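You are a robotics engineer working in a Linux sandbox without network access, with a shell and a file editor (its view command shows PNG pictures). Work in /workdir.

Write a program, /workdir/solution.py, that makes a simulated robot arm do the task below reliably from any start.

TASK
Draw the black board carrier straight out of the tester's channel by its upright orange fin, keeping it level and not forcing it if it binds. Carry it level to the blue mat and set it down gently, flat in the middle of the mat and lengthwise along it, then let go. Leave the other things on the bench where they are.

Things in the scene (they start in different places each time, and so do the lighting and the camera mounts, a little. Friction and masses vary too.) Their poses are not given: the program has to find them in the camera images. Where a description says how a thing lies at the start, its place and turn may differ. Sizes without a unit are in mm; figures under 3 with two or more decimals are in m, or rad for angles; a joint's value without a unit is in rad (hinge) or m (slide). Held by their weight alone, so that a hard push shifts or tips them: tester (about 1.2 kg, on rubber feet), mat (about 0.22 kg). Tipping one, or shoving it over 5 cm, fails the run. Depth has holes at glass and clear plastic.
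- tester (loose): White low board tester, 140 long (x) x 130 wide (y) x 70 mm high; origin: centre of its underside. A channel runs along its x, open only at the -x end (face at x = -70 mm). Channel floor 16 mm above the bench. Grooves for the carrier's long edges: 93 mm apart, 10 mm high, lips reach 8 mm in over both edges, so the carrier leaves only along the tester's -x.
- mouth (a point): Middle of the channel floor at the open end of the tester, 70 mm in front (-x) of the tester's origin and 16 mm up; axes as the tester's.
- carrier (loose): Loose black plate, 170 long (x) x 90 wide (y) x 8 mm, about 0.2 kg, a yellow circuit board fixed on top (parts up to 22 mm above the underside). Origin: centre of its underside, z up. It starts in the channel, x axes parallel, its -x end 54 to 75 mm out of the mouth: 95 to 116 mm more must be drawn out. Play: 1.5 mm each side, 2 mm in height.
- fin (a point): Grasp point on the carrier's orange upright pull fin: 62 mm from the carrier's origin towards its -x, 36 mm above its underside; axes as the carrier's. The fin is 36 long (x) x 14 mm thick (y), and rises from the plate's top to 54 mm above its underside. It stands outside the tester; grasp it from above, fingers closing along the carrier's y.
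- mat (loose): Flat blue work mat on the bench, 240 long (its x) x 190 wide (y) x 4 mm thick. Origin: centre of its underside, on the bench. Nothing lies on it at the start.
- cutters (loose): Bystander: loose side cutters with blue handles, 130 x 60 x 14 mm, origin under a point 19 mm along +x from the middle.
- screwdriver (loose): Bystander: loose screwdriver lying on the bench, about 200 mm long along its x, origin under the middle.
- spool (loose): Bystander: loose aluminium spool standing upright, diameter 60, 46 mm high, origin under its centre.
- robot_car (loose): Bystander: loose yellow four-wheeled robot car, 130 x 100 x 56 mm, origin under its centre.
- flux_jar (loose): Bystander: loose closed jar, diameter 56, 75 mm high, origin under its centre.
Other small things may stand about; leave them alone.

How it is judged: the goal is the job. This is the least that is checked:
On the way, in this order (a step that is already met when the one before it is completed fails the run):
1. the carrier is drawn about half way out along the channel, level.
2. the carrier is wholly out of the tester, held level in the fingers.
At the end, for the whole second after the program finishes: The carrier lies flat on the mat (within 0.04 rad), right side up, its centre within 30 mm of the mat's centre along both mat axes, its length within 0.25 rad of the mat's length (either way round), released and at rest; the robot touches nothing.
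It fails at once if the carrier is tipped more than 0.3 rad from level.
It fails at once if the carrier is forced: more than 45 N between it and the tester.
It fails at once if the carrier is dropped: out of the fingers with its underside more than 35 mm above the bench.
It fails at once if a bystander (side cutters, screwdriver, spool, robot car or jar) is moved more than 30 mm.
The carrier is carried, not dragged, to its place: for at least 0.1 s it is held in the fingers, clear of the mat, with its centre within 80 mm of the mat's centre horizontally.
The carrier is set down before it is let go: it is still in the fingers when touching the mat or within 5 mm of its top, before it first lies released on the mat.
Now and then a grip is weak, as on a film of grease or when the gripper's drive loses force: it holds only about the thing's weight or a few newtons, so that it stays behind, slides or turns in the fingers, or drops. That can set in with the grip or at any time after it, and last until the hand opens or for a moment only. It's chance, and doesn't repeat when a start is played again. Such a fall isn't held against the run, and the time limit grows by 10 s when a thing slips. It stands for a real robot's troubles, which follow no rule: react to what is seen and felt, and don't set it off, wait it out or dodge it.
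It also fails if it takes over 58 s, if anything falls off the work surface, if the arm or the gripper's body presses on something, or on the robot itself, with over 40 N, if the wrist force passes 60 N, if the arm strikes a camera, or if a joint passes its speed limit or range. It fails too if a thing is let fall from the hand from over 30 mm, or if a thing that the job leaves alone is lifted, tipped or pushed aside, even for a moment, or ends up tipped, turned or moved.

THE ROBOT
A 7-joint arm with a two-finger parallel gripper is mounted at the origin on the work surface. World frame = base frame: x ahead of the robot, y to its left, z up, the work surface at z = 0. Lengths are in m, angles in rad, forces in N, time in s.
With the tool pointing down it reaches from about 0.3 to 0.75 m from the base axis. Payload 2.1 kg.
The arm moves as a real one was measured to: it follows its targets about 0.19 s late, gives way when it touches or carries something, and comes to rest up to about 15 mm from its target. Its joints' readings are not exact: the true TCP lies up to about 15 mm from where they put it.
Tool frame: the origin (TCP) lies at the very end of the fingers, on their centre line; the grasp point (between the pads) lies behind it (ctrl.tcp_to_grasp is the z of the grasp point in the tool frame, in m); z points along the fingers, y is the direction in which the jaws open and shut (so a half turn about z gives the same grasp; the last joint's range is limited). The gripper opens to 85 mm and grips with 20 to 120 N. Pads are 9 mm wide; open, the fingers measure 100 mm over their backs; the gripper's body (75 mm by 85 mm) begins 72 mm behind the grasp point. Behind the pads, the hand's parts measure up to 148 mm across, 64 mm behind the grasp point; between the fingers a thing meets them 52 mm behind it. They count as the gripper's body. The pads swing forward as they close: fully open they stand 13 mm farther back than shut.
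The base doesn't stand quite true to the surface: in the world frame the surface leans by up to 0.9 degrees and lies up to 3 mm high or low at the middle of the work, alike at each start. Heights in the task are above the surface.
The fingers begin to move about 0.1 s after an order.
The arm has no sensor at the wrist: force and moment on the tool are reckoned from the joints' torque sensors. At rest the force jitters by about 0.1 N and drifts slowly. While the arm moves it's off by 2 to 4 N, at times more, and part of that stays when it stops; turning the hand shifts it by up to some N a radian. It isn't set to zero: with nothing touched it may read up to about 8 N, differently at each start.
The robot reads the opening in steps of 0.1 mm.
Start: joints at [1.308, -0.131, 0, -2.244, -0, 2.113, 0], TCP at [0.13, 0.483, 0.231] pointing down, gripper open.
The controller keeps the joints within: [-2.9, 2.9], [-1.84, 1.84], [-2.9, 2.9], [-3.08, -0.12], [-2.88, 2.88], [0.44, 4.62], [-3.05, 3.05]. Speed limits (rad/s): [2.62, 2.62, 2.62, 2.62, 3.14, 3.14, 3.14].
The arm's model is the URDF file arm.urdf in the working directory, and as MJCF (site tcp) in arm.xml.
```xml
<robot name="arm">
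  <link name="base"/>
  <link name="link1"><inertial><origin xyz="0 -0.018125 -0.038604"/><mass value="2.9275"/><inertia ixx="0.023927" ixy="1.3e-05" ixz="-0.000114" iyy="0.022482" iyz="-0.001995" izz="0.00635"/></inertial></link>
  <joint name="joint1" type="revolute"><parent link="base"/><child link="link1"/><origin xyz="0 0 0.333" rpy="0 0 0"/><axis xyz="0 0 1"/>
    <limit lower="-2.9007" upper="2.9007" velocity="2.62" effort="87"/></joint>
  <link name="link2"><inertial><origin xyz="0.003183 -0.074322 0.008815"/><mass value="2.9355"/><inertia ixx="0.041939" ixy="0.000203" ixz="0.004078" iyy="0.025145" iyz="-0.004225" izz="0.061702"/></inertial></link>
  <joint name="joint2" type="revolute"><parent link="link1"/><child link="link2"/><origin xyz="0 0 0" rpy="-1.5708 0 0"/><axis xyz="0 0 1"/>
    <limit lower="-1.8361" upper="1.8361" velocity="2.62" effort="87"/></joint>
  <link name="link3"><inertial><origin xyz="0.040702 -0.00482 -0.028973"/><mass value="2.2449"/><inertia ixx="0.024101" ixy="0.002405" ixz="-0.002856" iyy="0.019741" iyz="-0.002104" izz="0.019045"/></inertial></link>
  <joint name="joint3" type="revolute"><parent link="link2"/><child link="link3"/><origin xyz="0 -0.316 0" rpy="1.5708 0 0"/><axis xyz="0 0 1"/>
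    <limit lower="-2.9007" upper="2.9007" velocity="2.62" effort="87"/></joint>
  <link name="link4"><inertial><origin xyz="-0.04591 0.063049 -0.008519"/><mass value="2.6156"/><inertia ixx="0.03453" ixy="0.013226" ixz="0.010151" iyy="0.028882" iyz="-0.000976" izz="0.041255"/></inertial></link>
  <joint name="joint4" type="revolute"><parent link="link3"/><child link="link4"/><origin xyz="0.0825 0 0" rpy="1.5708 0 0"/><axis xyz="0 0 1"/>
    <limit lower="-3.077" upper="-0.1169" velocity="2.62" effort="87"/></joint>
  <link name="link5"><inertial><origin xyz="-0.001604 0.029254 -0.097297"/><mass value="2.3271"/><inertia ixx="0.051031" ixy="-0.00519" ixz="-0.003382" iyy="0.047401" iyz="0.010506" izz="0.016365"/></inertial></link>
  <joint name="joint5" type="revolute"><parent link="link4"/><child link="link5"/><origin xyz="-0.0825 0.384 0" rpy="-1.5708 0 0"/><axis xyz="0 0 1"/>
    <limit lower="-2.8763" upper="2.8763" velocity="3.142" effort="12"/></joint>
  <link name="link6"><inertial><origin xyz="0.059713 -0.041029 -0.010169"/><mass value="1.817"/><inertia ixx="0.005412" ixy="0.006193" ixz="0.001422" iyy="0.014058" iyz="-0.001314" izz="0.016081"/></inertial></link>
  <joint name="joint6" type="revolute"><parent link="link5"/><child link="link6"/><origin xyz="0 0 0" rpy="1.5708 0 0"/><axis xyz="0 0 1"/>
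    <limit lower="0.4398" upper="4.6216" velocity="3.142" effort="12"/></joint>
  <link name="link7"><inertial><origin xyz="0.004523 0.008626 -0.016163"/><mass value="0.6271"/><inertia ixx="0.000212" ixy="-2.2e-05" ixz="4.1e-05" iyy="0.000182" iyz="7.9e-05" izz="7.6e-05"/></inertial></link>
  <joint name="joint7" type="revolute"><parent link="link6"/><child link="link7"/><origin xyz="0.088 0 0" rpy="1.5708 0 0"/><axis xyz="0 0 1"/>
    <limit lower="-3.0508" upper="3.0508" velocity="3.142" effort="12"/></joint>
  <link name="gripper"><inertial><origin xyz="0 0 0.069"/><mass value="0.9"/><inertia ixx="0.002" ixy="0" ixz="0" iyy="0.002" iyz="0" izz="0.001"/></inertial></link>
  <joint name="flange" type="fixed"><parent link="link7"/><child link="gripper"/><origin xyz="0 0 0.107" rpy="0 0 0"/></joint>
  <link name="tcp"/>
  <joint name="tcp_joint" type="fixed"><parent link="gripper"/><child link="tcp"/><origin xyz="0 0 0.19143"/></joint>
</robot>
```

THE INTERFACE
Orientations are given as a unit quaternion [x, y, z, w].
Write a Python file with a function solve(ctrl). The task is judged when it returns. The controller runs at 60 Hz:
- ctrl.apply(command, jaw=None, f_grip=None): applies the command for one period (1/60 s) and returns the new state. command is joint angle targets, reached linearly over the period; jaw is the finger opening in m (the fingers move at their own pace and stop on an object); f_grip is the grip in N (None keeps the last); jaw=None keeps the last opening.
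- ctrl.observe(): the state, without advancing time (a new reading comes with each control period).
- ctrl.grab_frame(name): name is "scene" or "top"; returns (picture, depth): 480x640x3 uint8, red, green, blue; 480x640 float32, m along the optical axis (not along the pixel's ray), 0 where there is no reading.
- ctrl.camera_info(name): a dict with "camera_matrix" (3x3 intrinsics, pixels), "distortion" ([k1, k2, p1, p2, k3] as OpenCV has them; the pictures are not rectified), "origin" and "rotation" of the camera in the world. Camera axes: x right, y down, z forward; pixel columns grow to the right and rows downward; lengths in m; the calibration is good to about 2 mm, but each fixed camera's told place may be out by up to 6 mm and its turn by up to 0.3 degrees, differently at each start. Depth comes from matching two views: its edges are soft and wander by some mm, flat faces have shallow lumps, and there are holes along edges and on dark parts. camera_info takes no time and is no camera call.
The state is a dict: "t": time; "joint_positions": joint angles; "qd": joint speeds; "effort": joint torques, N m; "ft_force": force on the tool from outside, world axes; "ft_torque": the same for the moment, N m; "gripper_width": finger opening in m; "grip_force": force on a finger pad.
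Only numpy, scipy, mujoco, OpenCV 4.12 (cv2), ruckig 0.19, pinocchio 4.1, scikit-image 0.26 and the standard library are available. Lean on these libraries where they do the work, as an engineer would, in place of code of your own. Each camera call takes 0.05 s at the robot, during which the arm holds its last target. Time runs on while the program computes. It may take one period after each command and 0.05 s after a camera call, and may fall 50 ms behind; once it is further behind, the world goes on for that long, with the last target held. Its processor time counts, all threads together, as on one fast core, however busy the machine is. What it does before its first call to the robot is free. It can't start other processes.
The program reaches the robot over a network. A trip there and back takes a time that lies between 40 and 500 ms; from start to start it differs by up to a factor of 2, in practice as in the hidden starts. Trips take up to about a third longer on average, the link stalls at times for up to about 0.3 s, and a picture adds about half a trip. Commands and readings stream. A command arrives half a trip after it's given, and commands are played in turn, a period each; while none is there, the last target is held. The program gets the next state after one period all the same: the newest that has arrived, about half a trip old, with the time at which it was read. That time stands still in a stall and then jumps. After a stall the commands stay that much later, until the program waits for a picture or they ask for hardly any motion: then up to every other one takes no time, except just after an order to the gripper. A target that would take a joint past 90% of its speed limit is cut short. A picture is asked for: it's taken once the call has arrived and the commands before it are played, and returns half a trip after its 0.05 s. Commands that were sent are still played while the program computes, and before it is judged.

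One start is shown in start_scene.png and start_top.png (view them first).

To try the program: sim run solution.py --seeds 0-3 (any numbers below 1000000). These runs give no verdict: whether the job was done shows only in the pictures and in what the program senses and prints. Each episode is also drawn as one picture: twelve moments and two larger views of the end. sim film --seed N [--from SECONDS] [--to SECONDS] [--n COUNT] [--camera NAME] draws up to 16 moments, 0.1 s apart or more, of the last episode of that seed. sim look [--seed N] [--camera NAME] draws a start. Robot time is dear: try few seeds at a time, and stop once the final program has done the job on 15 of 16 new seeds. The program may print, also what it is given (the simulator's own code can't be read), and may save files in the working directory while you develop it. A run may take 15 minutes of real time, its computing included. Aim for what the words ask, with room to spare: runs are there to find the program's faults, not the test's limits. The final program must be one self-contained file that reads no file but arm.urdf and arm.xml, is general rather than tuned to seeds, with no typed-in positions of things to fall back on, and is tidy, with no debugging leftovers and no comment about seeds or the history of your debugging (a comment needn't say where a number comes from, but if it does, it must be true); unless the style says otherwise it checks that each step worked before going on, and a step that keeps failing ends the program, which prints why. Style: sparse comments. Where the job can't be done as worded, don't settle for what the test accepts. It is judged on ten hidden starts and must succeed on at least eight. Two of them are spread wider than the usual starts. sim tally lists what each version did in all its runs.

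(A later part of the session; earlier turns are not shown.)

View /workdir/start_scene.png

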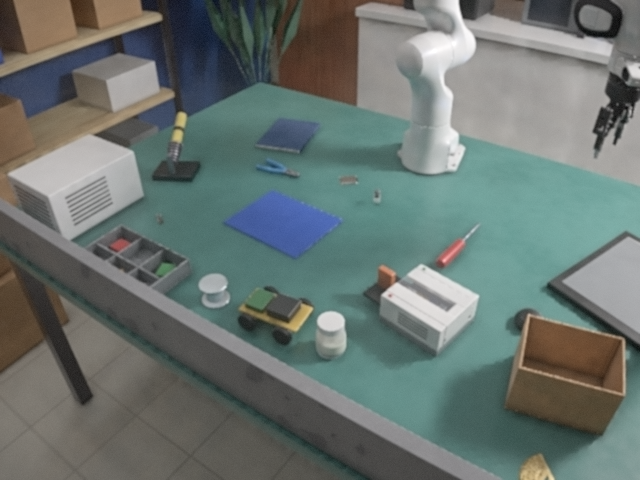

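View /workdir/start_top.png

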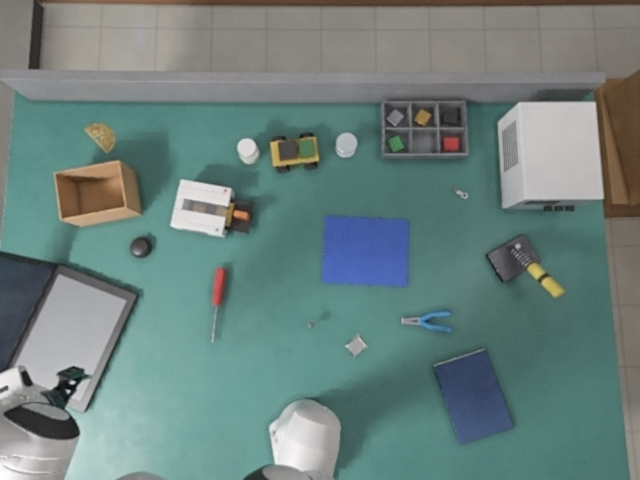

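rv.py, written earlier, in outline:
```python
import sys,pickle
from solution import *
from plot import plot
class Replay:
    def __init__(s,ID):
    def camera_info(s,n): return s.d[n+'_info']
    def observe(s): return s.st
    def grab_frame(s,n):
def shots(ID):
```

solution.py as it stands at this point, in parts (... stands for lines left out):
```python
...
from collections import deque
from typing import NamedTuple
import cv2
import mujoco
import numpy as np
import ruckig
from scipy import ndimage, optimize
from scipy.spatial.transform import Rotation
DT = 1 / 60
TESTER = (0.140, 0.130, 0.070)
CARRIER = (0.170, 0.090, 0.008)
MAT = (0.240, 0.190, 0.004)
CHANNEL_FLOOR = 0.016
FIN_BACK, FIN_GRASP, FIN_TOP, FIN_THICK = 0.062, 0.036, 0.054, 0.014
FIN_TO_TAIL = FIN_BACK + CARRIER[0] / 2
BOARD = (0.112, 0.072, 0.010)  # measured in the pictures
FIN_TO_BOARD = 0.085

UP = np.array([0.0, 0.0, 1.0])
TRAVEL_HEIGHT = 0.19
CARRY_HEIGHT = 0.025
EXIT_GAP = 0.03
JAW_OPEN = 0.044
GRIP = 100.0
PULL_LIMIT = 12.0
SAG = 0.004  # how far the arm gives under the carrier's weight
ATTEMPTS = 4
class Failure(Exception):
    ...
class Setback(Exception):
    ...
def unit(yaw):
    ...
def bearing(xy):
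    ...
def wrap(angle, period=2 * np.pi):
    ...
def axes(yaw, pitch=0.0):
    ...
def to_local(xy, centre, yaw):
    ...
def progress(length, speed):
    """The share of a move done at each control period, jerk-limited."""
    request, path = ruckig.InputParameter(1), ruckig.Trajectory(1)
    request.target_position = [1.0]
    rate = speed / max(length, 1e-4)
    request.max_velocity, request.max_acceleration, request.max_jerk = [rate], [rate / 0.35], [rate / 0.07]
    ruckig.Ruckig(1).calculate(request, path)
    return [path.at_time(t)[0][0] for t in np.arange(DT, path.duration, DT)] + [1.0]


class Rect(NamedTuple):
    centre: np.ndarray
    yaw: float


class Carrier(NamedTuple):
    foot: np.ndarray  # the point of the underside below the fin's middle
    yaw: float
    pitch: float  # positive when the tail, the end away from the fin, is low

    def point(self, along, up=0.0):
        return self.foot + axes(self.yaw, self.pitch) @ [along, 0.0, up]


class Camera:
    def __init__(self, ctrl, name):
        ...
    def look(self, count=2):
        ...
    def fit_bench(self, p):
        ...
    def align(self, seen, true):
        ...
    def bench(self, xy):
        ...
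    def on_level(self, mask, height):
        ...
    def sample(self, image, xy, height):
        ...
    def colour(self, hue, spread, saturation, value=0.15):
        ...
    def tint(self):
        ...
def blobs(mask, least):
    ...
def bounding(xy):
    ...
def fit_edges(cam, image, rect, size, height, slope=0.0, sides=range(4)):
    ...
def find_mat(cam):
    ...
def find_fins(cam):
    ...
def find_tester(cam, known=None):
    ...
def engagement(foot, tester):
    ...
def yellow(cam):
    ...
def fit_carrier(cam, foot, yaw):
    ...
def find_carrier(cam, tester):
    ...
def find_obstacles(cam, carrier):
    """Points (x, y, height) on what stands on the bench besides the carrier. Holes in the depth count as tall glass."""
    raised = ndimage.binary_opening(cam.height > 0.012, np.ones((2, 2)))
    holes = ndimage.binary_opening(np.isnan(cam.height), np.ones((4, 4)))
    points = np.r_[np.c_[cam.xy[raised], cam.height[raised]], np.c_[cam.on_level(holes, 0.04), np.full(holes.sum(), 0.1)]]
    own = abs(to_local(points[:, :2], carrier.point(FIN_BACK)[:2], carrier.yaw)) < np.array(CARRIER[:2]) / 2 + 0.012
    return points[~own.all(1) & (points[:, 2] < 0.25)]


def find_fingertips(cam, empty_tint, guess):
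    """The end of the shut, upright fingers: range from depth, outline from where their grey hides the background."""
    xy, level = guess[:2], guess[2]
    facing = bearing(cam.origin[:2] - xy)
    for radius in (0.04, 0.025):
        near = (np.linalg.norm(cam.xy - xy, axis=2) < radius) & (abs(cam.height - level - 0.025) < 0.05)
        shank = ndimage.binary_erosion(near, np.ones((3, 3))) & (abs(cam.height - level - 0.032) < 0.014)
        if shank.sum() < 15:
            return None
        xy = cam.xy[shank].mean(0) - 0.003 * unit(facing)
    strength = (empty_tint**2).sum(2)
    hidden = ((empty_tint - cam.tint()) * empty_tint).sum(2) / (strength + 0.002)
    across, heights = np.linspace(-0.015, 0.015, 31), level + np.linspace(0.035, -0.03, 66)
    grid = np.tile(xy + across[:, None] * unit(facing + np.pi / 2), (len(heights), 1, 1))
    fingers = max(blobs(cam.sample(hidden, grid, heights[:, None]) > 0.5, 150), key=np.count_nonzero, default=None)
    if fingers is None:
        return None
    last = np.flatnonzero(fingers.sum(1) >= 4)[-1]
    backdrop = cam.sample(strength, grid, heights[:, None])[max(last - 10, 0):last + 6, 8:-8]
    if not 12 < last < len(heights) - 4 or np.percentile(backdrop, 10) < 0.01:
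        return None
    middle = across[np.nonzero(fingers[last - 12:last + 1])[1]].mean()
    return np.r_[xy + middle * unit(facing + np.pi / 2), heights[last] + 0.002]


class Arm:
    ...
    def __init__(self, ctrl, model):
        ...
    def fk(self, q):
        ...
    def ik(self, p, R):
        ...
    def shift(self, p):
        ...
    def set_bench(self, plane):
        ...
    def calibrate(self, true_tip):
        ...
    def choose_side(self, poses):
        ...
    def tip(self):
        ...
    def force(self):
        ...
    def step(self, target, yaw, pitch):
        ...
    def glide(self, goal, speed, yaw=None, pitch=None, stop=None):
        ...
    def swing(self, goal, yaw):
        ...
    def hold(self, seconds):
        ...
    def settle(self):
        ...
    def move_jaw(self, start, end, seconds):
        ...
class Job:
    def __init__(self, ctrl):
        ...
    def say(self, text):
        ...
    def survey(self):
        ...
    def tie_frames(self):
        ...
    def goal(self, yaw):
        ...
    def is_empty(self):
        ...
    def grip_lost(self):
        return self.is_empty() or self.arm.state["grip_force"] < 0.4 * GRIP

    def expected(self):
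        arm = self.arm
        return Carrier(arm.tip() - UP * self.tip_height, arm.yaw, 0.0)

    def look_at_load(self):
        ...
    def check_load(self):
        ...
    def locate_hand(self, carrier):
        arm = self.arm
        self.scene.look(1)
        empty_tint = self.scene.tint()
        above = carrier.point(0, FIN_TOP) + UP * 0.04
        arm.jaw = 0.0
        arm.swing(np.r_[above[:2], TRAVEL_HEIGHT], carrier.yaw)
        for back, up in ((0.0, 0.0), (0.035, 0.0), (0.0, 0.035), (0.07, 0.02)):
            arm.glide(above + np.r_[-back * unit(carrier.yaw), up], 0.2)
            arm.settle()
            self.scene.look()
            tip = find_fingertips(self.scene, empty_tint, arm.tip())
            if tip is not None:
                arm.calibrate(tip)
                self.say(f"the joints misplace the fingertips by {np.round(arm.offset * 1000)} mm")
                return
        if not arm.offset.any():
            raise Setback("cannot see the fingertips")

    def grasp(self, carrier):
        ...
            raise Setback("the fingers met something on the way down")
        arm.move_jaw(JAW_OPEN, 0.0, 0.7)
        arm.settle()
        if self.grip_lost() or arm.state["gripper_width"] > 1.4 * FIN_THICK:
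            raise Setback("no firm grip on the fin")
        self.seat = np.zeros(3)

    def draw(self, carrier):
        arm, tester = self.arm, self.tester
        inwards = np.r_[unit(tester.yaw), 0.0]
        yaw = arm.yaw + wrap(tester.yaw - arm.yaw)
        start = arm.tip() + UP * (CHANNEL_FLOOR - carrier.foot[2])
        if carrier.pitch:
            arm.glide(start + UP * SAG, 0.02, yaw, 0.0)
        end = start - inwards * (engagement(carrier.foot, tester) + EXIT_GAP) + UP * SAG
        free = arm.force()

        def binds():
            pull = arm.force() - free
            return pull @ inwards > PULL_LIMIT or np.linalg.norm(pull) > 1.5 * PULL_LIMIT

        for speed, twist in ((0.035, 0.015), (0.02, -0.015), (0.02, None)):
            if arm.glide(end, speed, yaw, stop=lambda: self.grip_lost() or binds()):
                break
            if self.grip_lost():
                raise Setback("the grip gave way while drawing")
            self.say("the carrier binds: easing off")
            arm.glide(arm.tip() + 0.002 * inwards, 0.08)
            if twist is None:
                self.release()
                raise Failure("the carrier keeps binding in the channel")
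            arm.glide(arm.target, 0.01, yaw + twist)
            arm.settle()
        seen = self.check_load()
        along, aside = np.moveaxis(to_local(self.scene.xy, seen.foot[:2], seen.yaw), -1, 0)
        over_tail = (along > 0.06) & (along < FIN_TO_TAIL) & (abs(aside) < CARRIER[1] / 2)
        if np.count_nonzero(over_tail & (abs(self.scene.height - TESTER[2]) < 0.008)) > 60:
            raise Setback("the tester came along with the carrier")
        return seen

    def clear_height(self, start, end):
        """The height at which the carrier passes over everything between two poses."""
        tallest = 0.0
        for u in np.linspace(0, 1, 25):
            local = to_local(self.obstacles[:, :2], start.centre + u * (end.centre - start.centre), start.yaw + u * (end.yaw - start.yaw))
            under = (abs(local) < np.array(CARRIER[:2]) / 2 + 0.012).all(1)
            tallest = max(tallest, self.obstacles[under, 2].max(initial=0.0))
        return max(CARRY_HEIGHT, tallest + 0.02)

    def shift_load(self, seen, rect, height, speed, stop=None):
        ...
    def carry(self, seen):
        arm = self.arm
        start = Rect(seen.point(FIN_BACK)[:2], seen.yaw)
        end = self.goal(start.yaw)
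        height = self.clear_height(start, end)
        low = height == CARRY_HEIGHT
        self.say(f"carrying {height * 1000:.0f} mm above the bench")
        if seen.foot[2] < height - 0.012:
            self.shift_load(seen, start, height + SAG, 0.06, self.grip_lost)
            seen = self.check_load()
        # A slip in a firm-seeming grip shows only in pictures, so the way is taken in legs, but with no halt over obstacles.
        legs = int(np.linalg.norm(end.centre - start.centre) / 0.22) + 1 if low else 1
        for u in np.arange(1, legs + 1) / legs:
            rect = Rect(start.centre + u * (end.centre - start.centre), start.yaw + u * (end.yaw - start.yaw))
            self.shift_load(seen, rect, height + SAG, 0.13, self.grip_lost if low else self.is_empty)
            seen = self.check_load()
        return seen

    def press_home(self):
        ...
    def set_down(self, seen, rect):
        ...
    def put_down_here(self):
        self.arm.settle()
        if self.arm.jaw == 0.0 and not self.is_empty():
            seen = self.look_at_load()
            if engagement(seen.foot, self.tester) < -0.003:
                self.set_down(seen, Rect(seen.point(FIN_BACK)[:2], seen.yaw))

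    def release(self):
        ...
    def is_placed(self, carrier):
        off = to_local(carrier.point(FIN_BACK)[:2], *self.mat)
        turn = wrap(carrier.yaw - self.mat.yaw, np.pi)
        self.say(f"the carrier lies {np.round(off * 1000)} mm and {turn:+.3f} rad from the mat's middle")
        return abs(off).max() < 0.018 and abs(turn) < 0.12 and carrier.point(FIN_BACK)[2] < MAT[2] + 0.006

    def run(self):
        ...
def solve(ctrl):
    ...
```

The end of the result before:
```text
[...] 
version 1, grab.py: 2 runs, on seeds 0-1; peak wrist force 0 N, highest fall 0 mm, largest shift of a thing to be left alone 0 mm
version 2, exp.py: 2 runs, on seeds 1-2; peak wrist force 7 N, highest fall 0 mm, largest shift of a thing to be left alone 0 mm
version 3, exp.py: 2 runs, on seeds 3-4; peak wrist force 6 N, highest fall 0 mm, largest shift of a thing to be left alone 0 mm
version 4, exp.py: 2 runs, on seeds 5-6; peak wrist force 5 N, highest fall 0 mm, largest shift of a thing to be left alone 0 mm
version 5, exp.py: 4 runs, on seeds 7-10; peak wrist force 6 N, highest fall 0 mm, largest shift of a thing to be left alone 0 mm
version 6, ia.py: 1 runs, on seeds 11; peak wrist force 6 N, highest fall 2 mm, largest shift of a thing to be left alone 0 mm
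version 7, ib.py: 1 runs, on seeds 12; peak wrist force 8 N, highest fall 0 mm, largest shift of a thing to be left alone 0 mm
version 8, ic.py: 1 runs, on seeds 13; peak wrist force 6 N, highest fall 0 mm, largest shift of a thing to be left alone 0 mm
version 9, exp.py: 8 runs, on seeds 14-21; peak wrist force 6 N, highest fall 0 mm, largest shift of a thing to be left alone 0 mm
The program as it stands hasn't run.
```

```bash
cd /workdir; sed -i 's/< 0.4 \* GRIP/< 0.25 * GRIP/' solution.py
python3 - <<'E'
s=open('inj.py').read()
s=s.replace("            return r\n","            if BIND and s.t0 and s.t0+1.5<t<s.t0+1.8: r['ft_force']=r['ft_force']+np.array([0,14,0])\n            return r\n")
open('inj.py','w').write(s)
E
mk(){ (cat solution.py; echo "WHEN,DUR,WIDTH,HIDE,BIND=$2"; cat inj.py rec.py) > $1; }
mk ia.py "3.75,0.8,0.024,True,False"; mk ib.py "9.9,0.5,0.026,True,True"
sim run ia.py --seeds 6;  sim run ib.py --seeds 22
```

```text
seed 6: ran (41.42 s, 0.43 s of it while the program computed)
  peaks (forces smoothed over 0.04 s; joint_speed as a share of its limit): {'wrist_N': 5.64, 'joint_speed': 0.58}
  printed:
      3.5 s  the joints misplace the fingertips by [ 7. -2.  3.] mm
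     11.9 s  the grip gave way while drawing
     15.9 s  the carrier lies [ 195. -155.] mm and -0.363 rad from the mat's middle
     19.4 s  the joints misplace the fingertips by [ 9. -1.  4.] mm
     27.4 s  carrier 14 mm up, tilted -0.023 rad, shifted [-1. -2.  3.] mm
     27.4 s  carrying 52 mm above the bench
     29.3 s  carrier 50 mm up, tilted -0.002 rad, shifted [-0.  1. -1.] mm
     31.9 s  carrier 51 mm up, tilted -0.035 rad, shifted [-4.  1. -0.] mm
     39.7 s  the carrier lies [ 3. -0.] mm and +0.029 rad from the mat's middle
     39.7 s  done
    ID 37152 [(23.11, 87), (23.12, 97)]
seed 6 drawn, picture: /workdir/pics/film_24_6.png
1 run
seed 22: ran (48.76 s, 0.46 s of it while the program computed)
  peaks (forces smoothed over 0.04 s; joint_speed as a share of its limit): {'wrist_N': 8.81, 'joint_speed': 0.56}
  printed:
      3.6 s  the joints misplace the fingertips by [ 7. -4. -7.] mm
      9.2 s  the carrier binds: easing off
     18.0 s  carrier -0 mm up, tilted +0.016 rad, shifted [  1. -11.  23.] mm
     18.0 s  the carrier has slipped in the fingers
     25.7 s  the carrier lies [217. 173.] mm and +0.260 rad from the mat's middle
     29.3 s  the joints misplace the fingertips by [10. -5. -5.] mm
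     33.3 s  carrying 25 mm above the bench
     34.8 s  carrier 25 mm up, tilted +0.033 rad, shifted [ 0. -1. -0.] mm
     37.1 s  carrier 23 mm up, tilted -0.023 rad, shifted [ 1. -2.  5.] mm
     39.4 s  carrier 27 mm up, tilted -0.008 rad, shifted [-1.  2.  1.] mm
     47.0 s  the carrier lies [11.  5.] mm and +0.032 rad from the mat's middle
     47.0 s  done
    ID 33883 [(18.52, 49), (18.52, 70), (18.55, 98), (26.59, 0), (32.93, 88), (32.94, 95)]
seed 22 drawn, picture: /workdir/pics/film_25_22.png
1 run
```

```bash
cd /workdir; python3 rv.py 37152 33883; sim tally | tail -3
```

View /workdir/d.png

```text
version 10, ia.py: 1 runs, on seeds 6; peak wrist force 6 N, highest fall 2 mm, largest shift of a thing to be left alone 2 mm
version 11, ib.py: 1 runs, on seeds 22; peak wrist force 9 N, highest fall 7 mm, largest shift of a thing to be left alone 0 mm
The program as it stands hasn't run.
```

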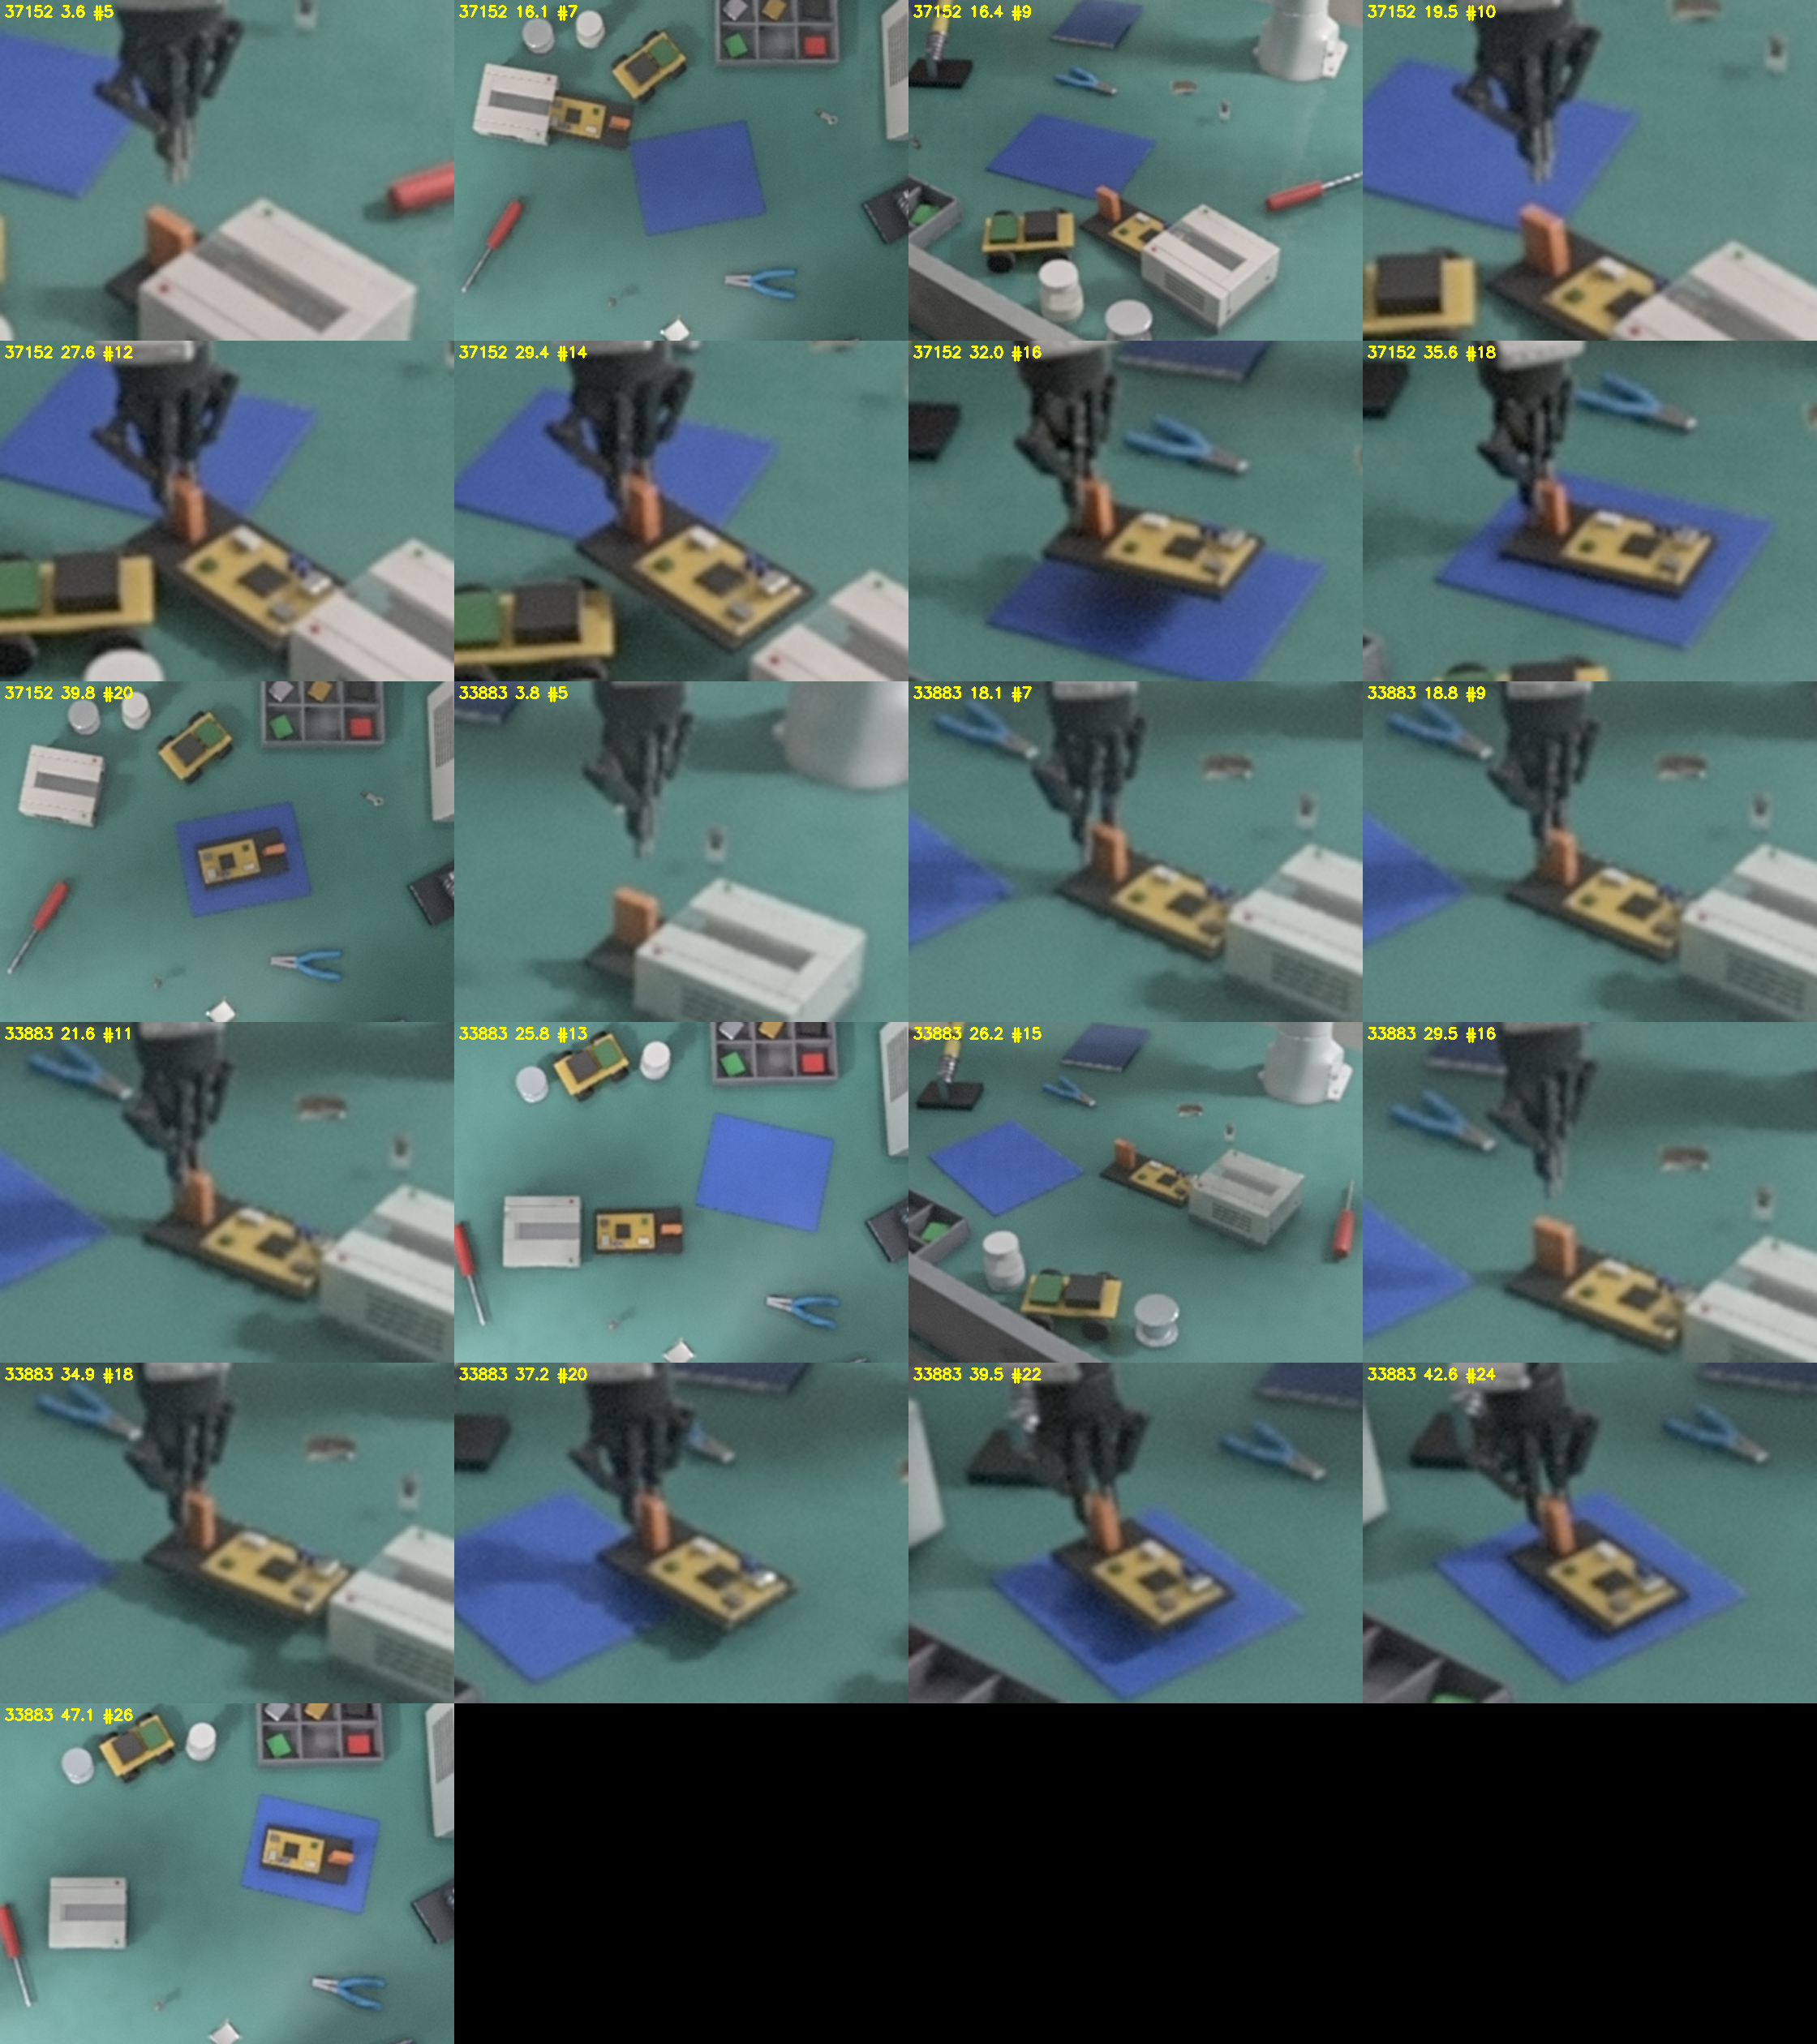

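```bash
cd /workdir; cat > v8.py <<'E'
from rv import *
r=Replay(37152);j=Job(r);c=j.survey();j.tie_frames();T=j.tester;O=j.obstacles;out=[]
def ortho(cam,h):
    g=np.stack(np.meshgrid(np.arange(-.36,.08,.0005),np.arange(-.2,.1,.0005)),-1)@axes(T.yaw)[:2,:2].T+T.centre
    return np.dstack([cam.sample(cam.rgb[...,k],g,h) for k in(2,1,0)]).astype('u1')
def px(xy): return ((to_local(xy,*T)-[-.36,-.2])/.0005).astype('i4')
A=ortho(j.top,.02);r.i=7;j.top.look();B=ortho(j.top,.02);r.i=20;j.top.look();C=ortho(j.top,.02)
D=A.copy()
for p in px(O[:,:2]): cv2.circle(D,tuple(p.tolist()),1,(0,0,255),-1)
for i,col in((12,(0,255,255)),(14,(255,255,0))):
    r.i=i;j.scene.look();x=Carrier(j.arm.tip()-UP*.017-[.008,0,0],T.yaw,0);s=fit_carrier(j.scene,x.foot,x.yaw);print(to_local(s.foot[:2],*T),s.yaw-T.yaw)
    P=s.point(FIN_BACK)[:2]+np.array([[1,1],[1,-1],[-1,-1],[-1,1]])*[.085,.045]@axes(s.yaw)[:2,:2].T;cv2.polylines(D,[px(P)],True,col)
cv2.imwrite('d.png',np.vstack([np.hstack([D,cv2.absdiff(A,B)*3]),np.hstack([C,cv2.absdiff(A,C)*3])]))
E
python3 v8.py
```

View /workdir/d.png

```text
[-0.26875078 -0.00252575] -0.03678777664048849
[-0.24536958 -0.00907992] -0.009214793083996753
```

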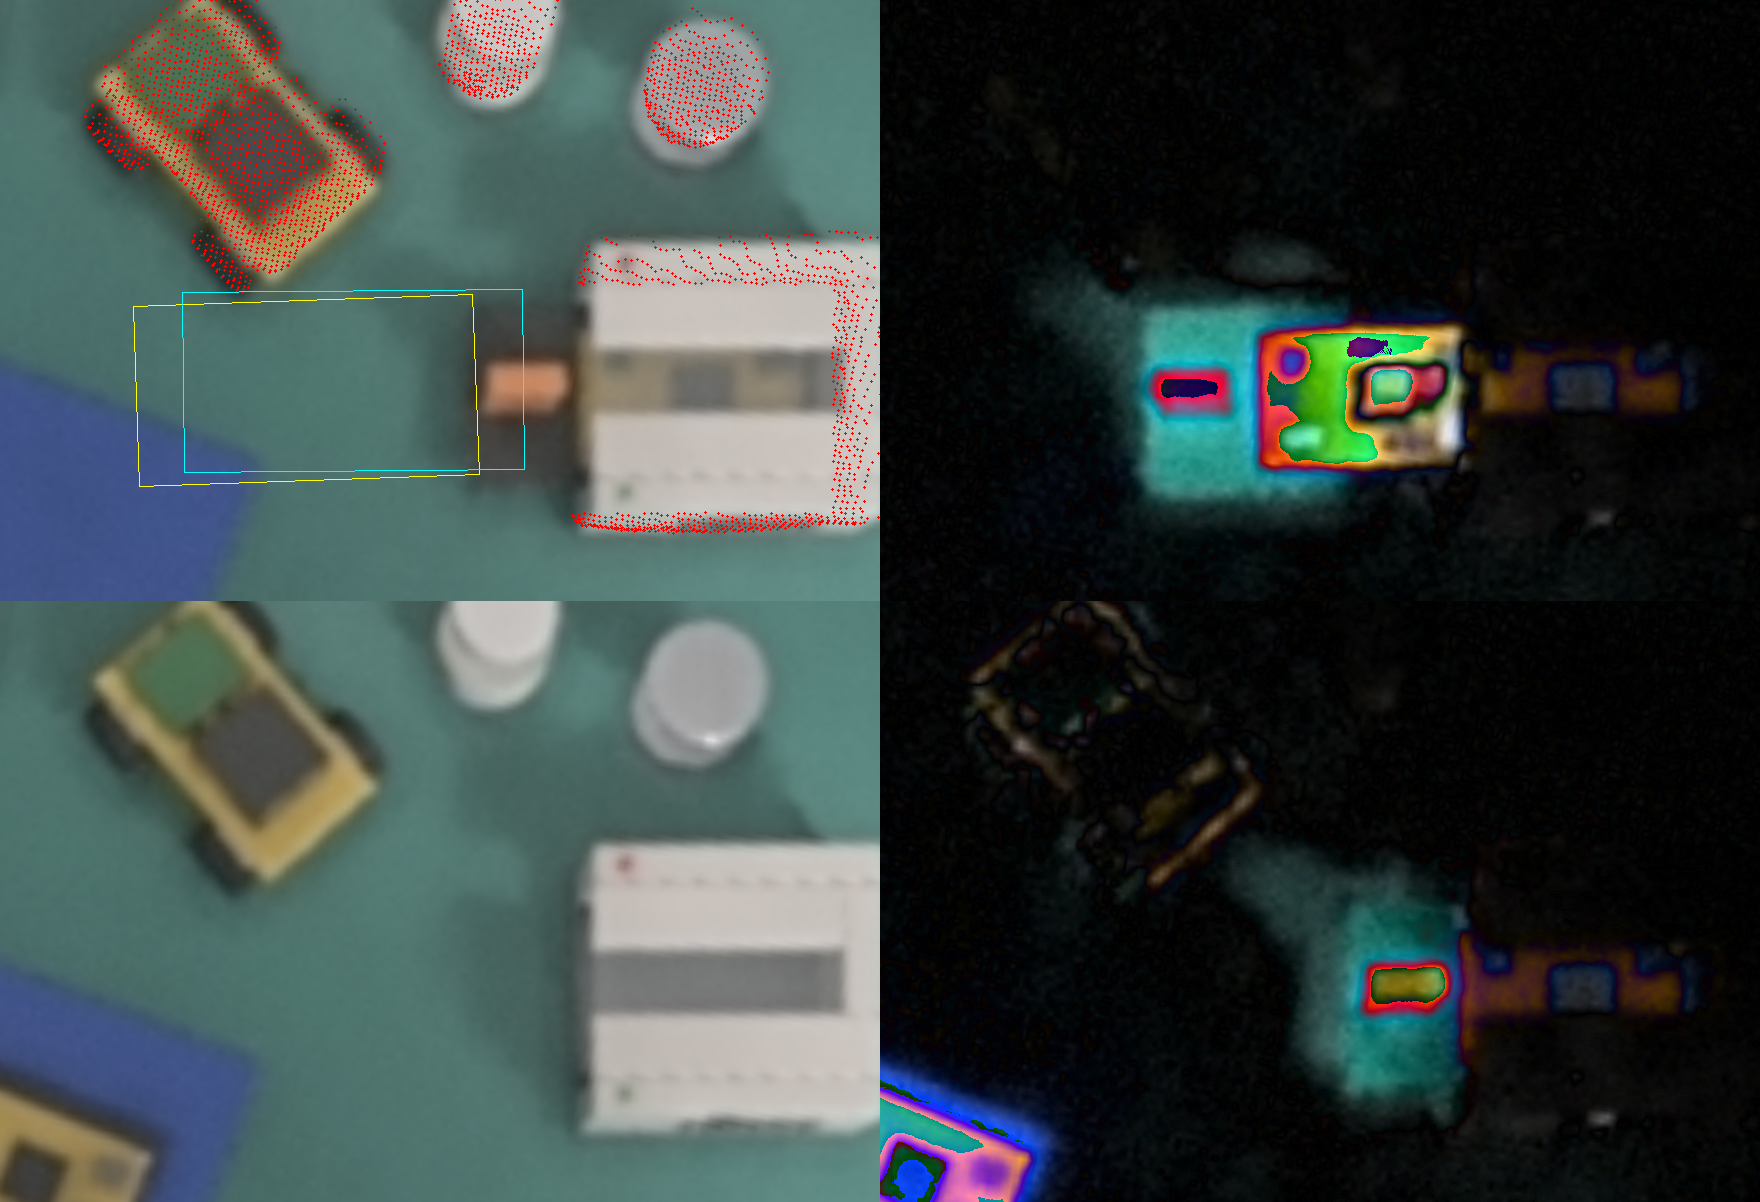

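```bash
cd /workdir; python3 - <<'E'
s=open('solution.py').read()
def rep(a,b):
    global s
    assert s.count(a)==1,a
    s=s.replace(a,b)
rep("xy = cam.xy[shank].mean(0) - 0.003 * unit(facing)","xy = cam.xy[shank].mean(0) - FINGER_RADIUS * unit(facing)")
rep("FIN_TO_BOARD = 0.085\n","FIN_TO_BOARD = 0.085\nFINGER_RADIUS = 0.0055\n")
rep('''    def draw(self, carrier):
''','''    def sidestep(self, rect):
        """How far to its left a carrier at `rect` should move to have 20 mm of room on either side."""
        along, aside = to_local(self.obstacles[:, :2], *rect).T
        aside = aside[(along > -CARRIER[0] / 2 - 0.01) & (along < CARRIER[0] / 2)]
        room = CARRIER[1] / 2 + 0.02
        return aside[aside > 0].min(initial=room) + aside[aside < 0].max(initial=-room)

    def draw(self, carrier):
''')
rep('''        inwards = np.r_[unit(tester.yaw), 0.0]
''','''        inwards, left, _ = axes(tester.yaw).T
''')
rep('''        end = start - inwards * (engagement(carrier.foot, tester) + EXIT_GAP) + UP * SAG
''','''        aside = self.sidestep(Rect(tester.centre - inwards[:2] * ((TESTER[0] + CARRIER[0]) / 2 + EXIT_GAP), tester.yaw))
        gap = EXIT_GAP if abs(aside) < 0.02 else EXIT_GAP / 2
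        end = start - inwards * (engagement(carrier.foot, tester) + gap) + left * np.clip(aside, -0.006, 0.006) + UP * SAG
''')
rep('''        arm = self.arm
        start = Rect(seen.point(FIN_BACK)[:2], seen.yaw)
        end = self.goal(start.yaw)
''','''        aside = np.clip(self.sidestep(seen.outline()), -0.02, 0.02)
        if abs(aside) > 0.005:
            clear = Rect(seen.outline().centre + aside * unit(seen.yaw + np.pi / 2), seen.yaw)
            self.shift_load(seen, clear, CHANNEL_FLOOR + SAG, 0.05, self.grip_lost)
            seen = self.check_load()
        start, end = seen.outline(), self.goal(seen.yaw)
''')
rep('''@ [along, 0.0, up]
''','''@ [along, 0.0, up]

    def outline(self):
        return Rect(self.point(FIN_BACK)[:2], self.yaw)
''')
rep("self.set_down(seen, Rect(seen.point(FIN_BACK)[:2], seen.yaw))","self.set_down(seen, seen.outline())")
rep("to_local(points[:, :2], carrier.point(FIN_BACK)[:2], carrier.yaw)","to_local(points[:, :2], *carrier.outline())")
rep("to_local(carrier.point(FIN_BACK)[:2], *self.mat)","to_local(carrier.outline().centre, *self.mat)")
rep('''    yaw: float


class Carrier''','''    yaw: float

    def towards(self, other, share):
        return Rect(self.centre + share * (other.centre - self.centre), self.yaw + share * (other.yaw - self.yaw))


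class Carrier''')
rep("to_local(self.obstacles[:, :2], start.centre + u * (end.centre - start.centre), start.yaw + u * (end.yaw - start.yaw))","to_local(self.obstacles[:, :2], *start.towards(end, u))")
rep('''            rect = Rect(start.centre + u * (end.centre - start.centre), start.yaw + u * (end.yaw - start.yaw))
            self.shift_load(seen, rect,''','''            self.shift_load(seen, start.towards(end, u),''')
rep('''        self.say(f"the carrier lies {np.round(off * 1000)} mm and {turn:+.3f} rad from the mat's middle")''','''        self.say(f"the carrier lies {np.round(off * 1000)} mm from the mat's middle, turned {turn:+.3f} rad")''')
open('solution.py','w').write(s)
E
sed -n '/^class Job/,$p' solution.py; sim run solution.py --seeds 6; sim tally | tail -2
```

```text
class Job:
    def __init__(self, ctrl):
        self.arm = Arm(ctrl, mujoco.MjModel.from_xml_path("arm.xml"))
        self.top, self.scene = Camera(ctrl, "top"), Camera(ctrl, "scene")
        self.tip_height = FIN_GRASP + ctrl.tcp_to_grasp
        self.home, self.home_yaw = self.arm.target, self.arm.yaw
        self.tester = self.mat = self.obstacles = None
        self.seat = np.zeros(3)

    def say(self, text):
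        print(f"{self.arm.state['t']:5.1f} s  {text}")

    def survey(self):
        for _ in range(3):
            self.top.look()
            self.mat = find_mat(self.top) or self.mat
            self.tester = find_tester(self.top, self.tester) or self.tester
            carrier = self.tester and find_carrier(self.top, self.tester)
            if self.mat and carrier:
                self.obstacles = find_obstacles(self.top, carrier)
                return carrier
        raise Failure(f"cannot see the {'mat' if not self.mat else 'carrier' if self.tester else 'tester and its fin'}")

    def tie_frames(self):
        self.scene.look()
        seen = find_mat(self.scene)
        if seen and np.linalg.norm(seen.centre - self.mat.centre) < 0.03:
            self.scene.align(seen, self.mat)
        self.arm.set_bench((self.top.plane + self.scene.plane) / 2)

    def goal(self, yaw):
        return Rect(self.mat.centre, yaw + wrap(self.mat.yaw - yaw, np.pi))

    def is_empty(self):
        return self.arm.state["gripper_width"] < FIN_THICK / 2

    def grip_lost(self):
        return self.is_empty() or self.arm.state["grip_force"] < 0.25 * GRIP

    def expected(self):
        arm = self.arm
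        return Carrier(arm.tip() - UP * self.tip_height, arm.yaw, 0.0)

    def look_at_load(self):
        """The held carrier as the scene camera sees it, or as the joints put it if the view is blocked."""
        self.scene.look()
        expected = self.expected()
        return fit_carrier(self.scene, expected.foot, expected.yaw) or expected

    def check_load(self):
        self.arm.settle()
        seen = self.look_at_load()
        seat = (self.expected().foot - seen.foot) @ axes(seen.yaw)
        slide, self.seat = seat - self.seat, seat
        self.say(f"carrier {seen.foot[2] * 1000:.0f} mm up, tilted {seen.pitch:+.3f} rad, shifted {np.round(slide * 1000)} mm")
        if self.grip_lost() or abs(seen.pitch) > 0.075 or max(abs(slide[0]), slide[2]) > 0.012:
            raise Setback("the carrier has slipped in the fingers")
        return seen._replace(pitch=seen.pitch / 2)  # so small a tilt is half noise

    def locate_hand(self, carrier):
        arm = self.arm
        self.scene.look(1)
        empty_tint = self.scene.tint()
        above = carrier.point(0, FIN_TOP) + UP * 0.04
        arm.jaw = 0.0
        arm.swing(np.r_[above[:2], TRAVEL_HEIGHT], carrier.yaw)
        for back, up in ((0.0, 0.0), (0.035, 0.0), (0.0, 0.035), (0.07, 0.02)):
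            arm.glide(above + np.r_[-back * unit(carrier.yaw), up], 0.2)
            arm.settle()
            self.scene.look()
            tip = find_fingertips(self.scene, empty_tint, arm.tip())
            if tip is not None:
                arm.calibrate(tip)
                self.say(f"the joints misplace the fingertips by {np.round(arm.offset * 1000)} mm")
                return
        if not arm.offset.any():
            raise Setback("cannot see the fingertips")

    def grasp(self, carrier):
        arm, goal = self.arm, self.goal(carrier.yaw)
        arm.choose_side([(carrier.foot, carrier.yaw), (goal.centre - FIN_BACK * unit(goal.yaw), goal.yaw)])
        self.locate_hand(carrier)
        arm.jaw = JAW_OPEN
        arm.glide(carrier.point(0, FIN_TOP + 0.03), 0.1, pitch=carrier.pitch)
        free, spot = arm.force(), carrier.point(0, self.tip_height)
        reached = arm.glide(spot - UP * 0.002, 0.06, stop=lambda: arm.force()[2] - free[2] > 10)
        arm.settle()
        if not reached or np.linalg.norm(arm.tip() - spot) > 0.01:
            raise Setback("the fingers met something on the way down")
        arm.move_jaw(JAW_OPEN, 0.0, 0.7)
        arm.settle()
        if self.grip_lost() or arm.state["gripper_width"] > 1.4 * FIN_THICK:
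            raise Setback("no firm grip on the fin")
        self.seat = np.zeros(3)

    def sidestep(self, rect):
        """How far to its left a carrier at `rect` should move to have 20 mm of room on either side."""
        along, aside = to_local(self.obstacles[:, :2], *rect).T
        aside = aside[(along > -CARRIER[0] / 2 - 0.01) & (along < CARRIER[0] / 2)]
        room = CARRIER[1] / 2 + 0.02
        return aside[aside > 0].min(initial=room) + aside[aside < 0].max(initial=-room)

    def draw(self, carrier):
        arm, tester = self.arm, self.tester
        inwards, left, _ = axes(tester.yaw).T
        yaw = arm.yaw + wrap(tester.yaw - arm.yaw)
        start = arm.tip() + UP * (CHANNEL_FLOOR - carrier.foot[2])
        if carrier.pitch:
            arm.glide(start + UP * SAG, 0.02, yaw, 0.0)
        aside = self.sidestep(Rect(tester.centre - inwards[:2] * ((TESTER[0] + CARRIER[0]) / 2 + EXIT_GAP), tester.yaw))
        gap = EXIT_GAP if abs(aside) < 0.02 else EXIT_GAP / 2
        end = start - inwards * (engagement(carrier.foot, tester) + gap) + left * np.clip(aside, -0.006, 0.006) + UP * SAG
        free = arm.force()

        def binds():
            pull = arm.force() - free
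            return pull @ inwards > PULL_LIMIT or np.linalg.norm(pull) > 1.5 * PULL_LIMIT

        for speed, twist in ((0.035, 0.015), (0.02, -0.015), (0.02, None)):
            if arm.glide(end, speed, yaw, stop=lambda: self.grip_lost() or binds()):
                break
            if self.grip_lost():
                raise Setback("the grip gave way while drawing")
            self.say("the carrier binds: easing off")
            arm.glide(arm.tip() + 0.002 * inwards, 0.08)
            if twist is None:
                self.release()
                raise Failure("the carrier keeps binding in the channel")
            arm.glide(arm.target, 0.01, yaw + twist)
            arm.settle()
        seen = self.check_load()
        along, aside = np.moveaxis(to_local(self.scene.xy, seen.foot[:2], seen.yaw), -1, 0)
        over_tail = (along > 0.06) & (along < FIN_TO_TAIL) & (abs(aside) < CARRIER[1] / 2)
        if np.count_nonzero(over_tail & (abs(self.scene.height - TESTER[2]) < 0.008)) > 60:
            raise Setback("the tester came along with the carrier")
        return seen

    def clear_height(self, start, end):
        """The height at which the carrier passes over everything between two poses."""
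        tallest = 0.0
        for u in np.linspace(0, 1, 25):
            local = to_local(self.obstacles[:, :2], *start.towards(end, u))
            under = (abs(local) < np.array(CARRIER[:2]) / 2 + 0.012).all(1)
            tallest = max(tallest, self.obstacles[under, 2].max(initial=0.0))
        return max(CARRY_HEIGHT, tallest + 0.02)

    def shift_load(self, seen, rect, height, speed, stop=None):
        """Move the carrier from where it is `seen` to lie level at `rect`, `height` above the bench."""
        arm = self.arm
        turn = wrap(rect.yaw - seen.yaw)
        swivel = axes(seen.yaw + turn) @ axes(seen.yaw, seen.pitch).T
        tip = arm.tip()
        spot = np.r_[rect.centre - FIN_BACK * unit(rect.yaw), height] + swivel @ (tip - seen.foot)
        return arm.glide(spot, speed, arm.yaw + turn, arm.pitch - seen.pitch, stop)

    def carry(self, seen):
        aside = np.clip(self.sidestep(seen.outline()), -0.02, 0.02)
        if abs(aside) > 0.005:
            clear = Rect(seen.outline().centre + aside * unit(seen.yaw + np.pi / 2), seen.yaw)
            self.shift_load(seen, clear, CHANNEL_FLOOR + SAG, 0.05, self.grip_lost)
            seen = self.check_load()
        start, end = seen.outline(), self.goal(seen.yaw)
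        height = self.clear_height(start, end)
        low = height == CARRY_HEIGHT
        self.say(f"carrying {height * 1000:.0f} mm above the bench")
        if seen.foot[2] < height - 0.012:
            self.shift_load(seen, start, height + SAG, 0.06, self.grip_lost)
            seen = self.check_load()
        # A slip in a firm-seeming grip shows only in pictures, so the way is taken in legs, but with no halt over obstacles.
        legs = int(np.linalg.norm(end.centre - start.centre) / 0.22) + 1 if low else 1
        for u in np.arange(1, legs + 1) / legs:
            self.shift_load(seen, start.towards(end, u), height + SAG, 0.13, self.grip_lost if low else self.is_empty)
            seen = self.check_load()
        return seen

    def press_home(self):
        """Lower until the arm stays behind its target, which shows that the carrier is borne."""
        arm = self.arm
        for depth in (0.014, 0.004, 0.004, 0.004, 0.004):
            arm.glide(arm.target - UP * depth, 0.014, stop=self.is_empty)
            arm.settle()
            if self.is_empty() or arm.tip()[2] - arm.target[2] > 0.005:
                return
        raise Failure("feel no support under the carrier")

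    def set_down(self, seen, rect):
        ends = rect.centre + np.outer([-0.5, 0.5], CARRIER[0] * unit(rect.yaw))
        support = MAT[2] * (abs(to_local(ends, *self.mat)) < np.array(MAT[:2]) / 2).all(1).any()
        for _ in range(3):
            self.shift_load(seen, rect, min(seen.foot[2], support + 0.007), 0.05, self.is_empty)
            self.press_home()
            seen = self.look_at_load()
            if self.is_empty() or (seen.foot[2] < support + 0.004 and abs(seen.pitch) < 0.06):
                return
            self.say(f"borne but not flat: {seen.foot[2] * 1000:.0f} mm up, tilted {seen.pitch:+.3f} rad")

    def put_down_here(self):
        self.arm.settle()
        if self.arm.jaw == 0.0 and not self.is_empty():
            seen = self.look_at_load()
            if engagement(seen.foot, self.tester) < -0.003:
                self.set_down(seen, seen.outline())

    def release(self):
        arm = self.arm
        arm.glide(arm.tip() - UP * 0.002, 0.25)
        if arm.jaw == 0.0:
            arm.move_jaw(0.008, 0.02, 0.25)
        arm.jaw = JAW_OPEN
        for _ in range(20):
            arm.hold(0.1)
            if arm.state["gripper_width"] > JAW_OPEN - 0.005:
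                break
        else:
            raise Failure("the fingers do not open")
        arm.glide(np.r_[arm.target[:2], TRAVEL_HEIGHT], 0.25)

    def is_placed(self, carrier):
        off = to_local(carrier.outline().centre, *self.mat)
        turn = wrap(carrier.yaw - self.mat.yaw, np.pi)
        self.say(f"the carrier lies {np.round(off * 1000)} mm from the mat's middle, turned {turn:+.3f} rad")
        return abs(off).max() < 0.018 and abs(turn) < 0.12 and carrier.point(FIN_BACK)[2] < MAT[2] + 0.006

    def run(self):
        arm = self.arm
        carrier = self.survey()
        self.tie_frames()
        carried = False
        for _ in range(ATTEMPTS):
            try:
                self.grasp(carrier)
                seen = self.draw(carrier) if engagement(carrier.foot, self.tester) > -0.015 else carrier
                seen = self.carry(seen)
                carried = True
                self.set_down(seen, self.goal(seen.yaw))
            except Setback as setback:
                self.say(setback)
                self.put_down_here()
            self.release()
            arm.swing(self.home, self.home_yaw - arm.flip)
            carrier = self.survey()
            if self.is_placed(carrier) and carried:
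                return self.say("done")
        raise Failure(f"the carrier is not in its place after {ATTEMPTS} attempts")


def solve(ctrl):
    job = Job(ctrl)
    try:
        job.run()
    except Failure as failure:
        job.say(f"giving up: {failure}")
seed 6: ran (39.41 s, 0.22 s of it while the program computed)
  peaks (forces smoothed over 0.04 s; joint_speed as a share of its limit): {'wrist_N': 5.39, 'joint_speed': 0.57}
  printed:
      3.4 s  the joints misplace the fingertips by [10.  0.  5.] mm
     10.4 s  the grip gave way while drawing
     14.9 s  the carrier lies [ 206. -160.] mm from the mat's middle, turned -0.357 rad
     18.3 s  the joints misplace the fingertips by [11.  1.  6.] mm
     26.5 s  carrier 14 mm up, tilted -0.014 rad, shifted [-2.  0.  1.] mm
     27.8 s  carrier 15 mm up, tilted -0.009 rad, shifted [-0.  0. -1.] mm
     27.8 s  carrying 25 mm above the bench
     30.5 s  carrier 24 mm up, tilted -0.027 rad, shifted [-3.  1. -0.] mm
     37.8 s  the carrier lies [ 3. -1.] mm from the mat's middle, turned +0.011 rad
     37.8 s  done
seed 6 drawn, picture: /workdir/pics/film_26_6.png
1 run
version 11, ib.py: 1 runs, on seeds 22; peak wrist force 9 N, highest fall 7 mm, largest shift of a thing to be left alone 0 mm
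version 12, solution.py as it stands: 1 runs, on seeds 6; peak wrist force 5 N, highest fall 0 mm, largest shift of a thing to be left alone 1 mm
```

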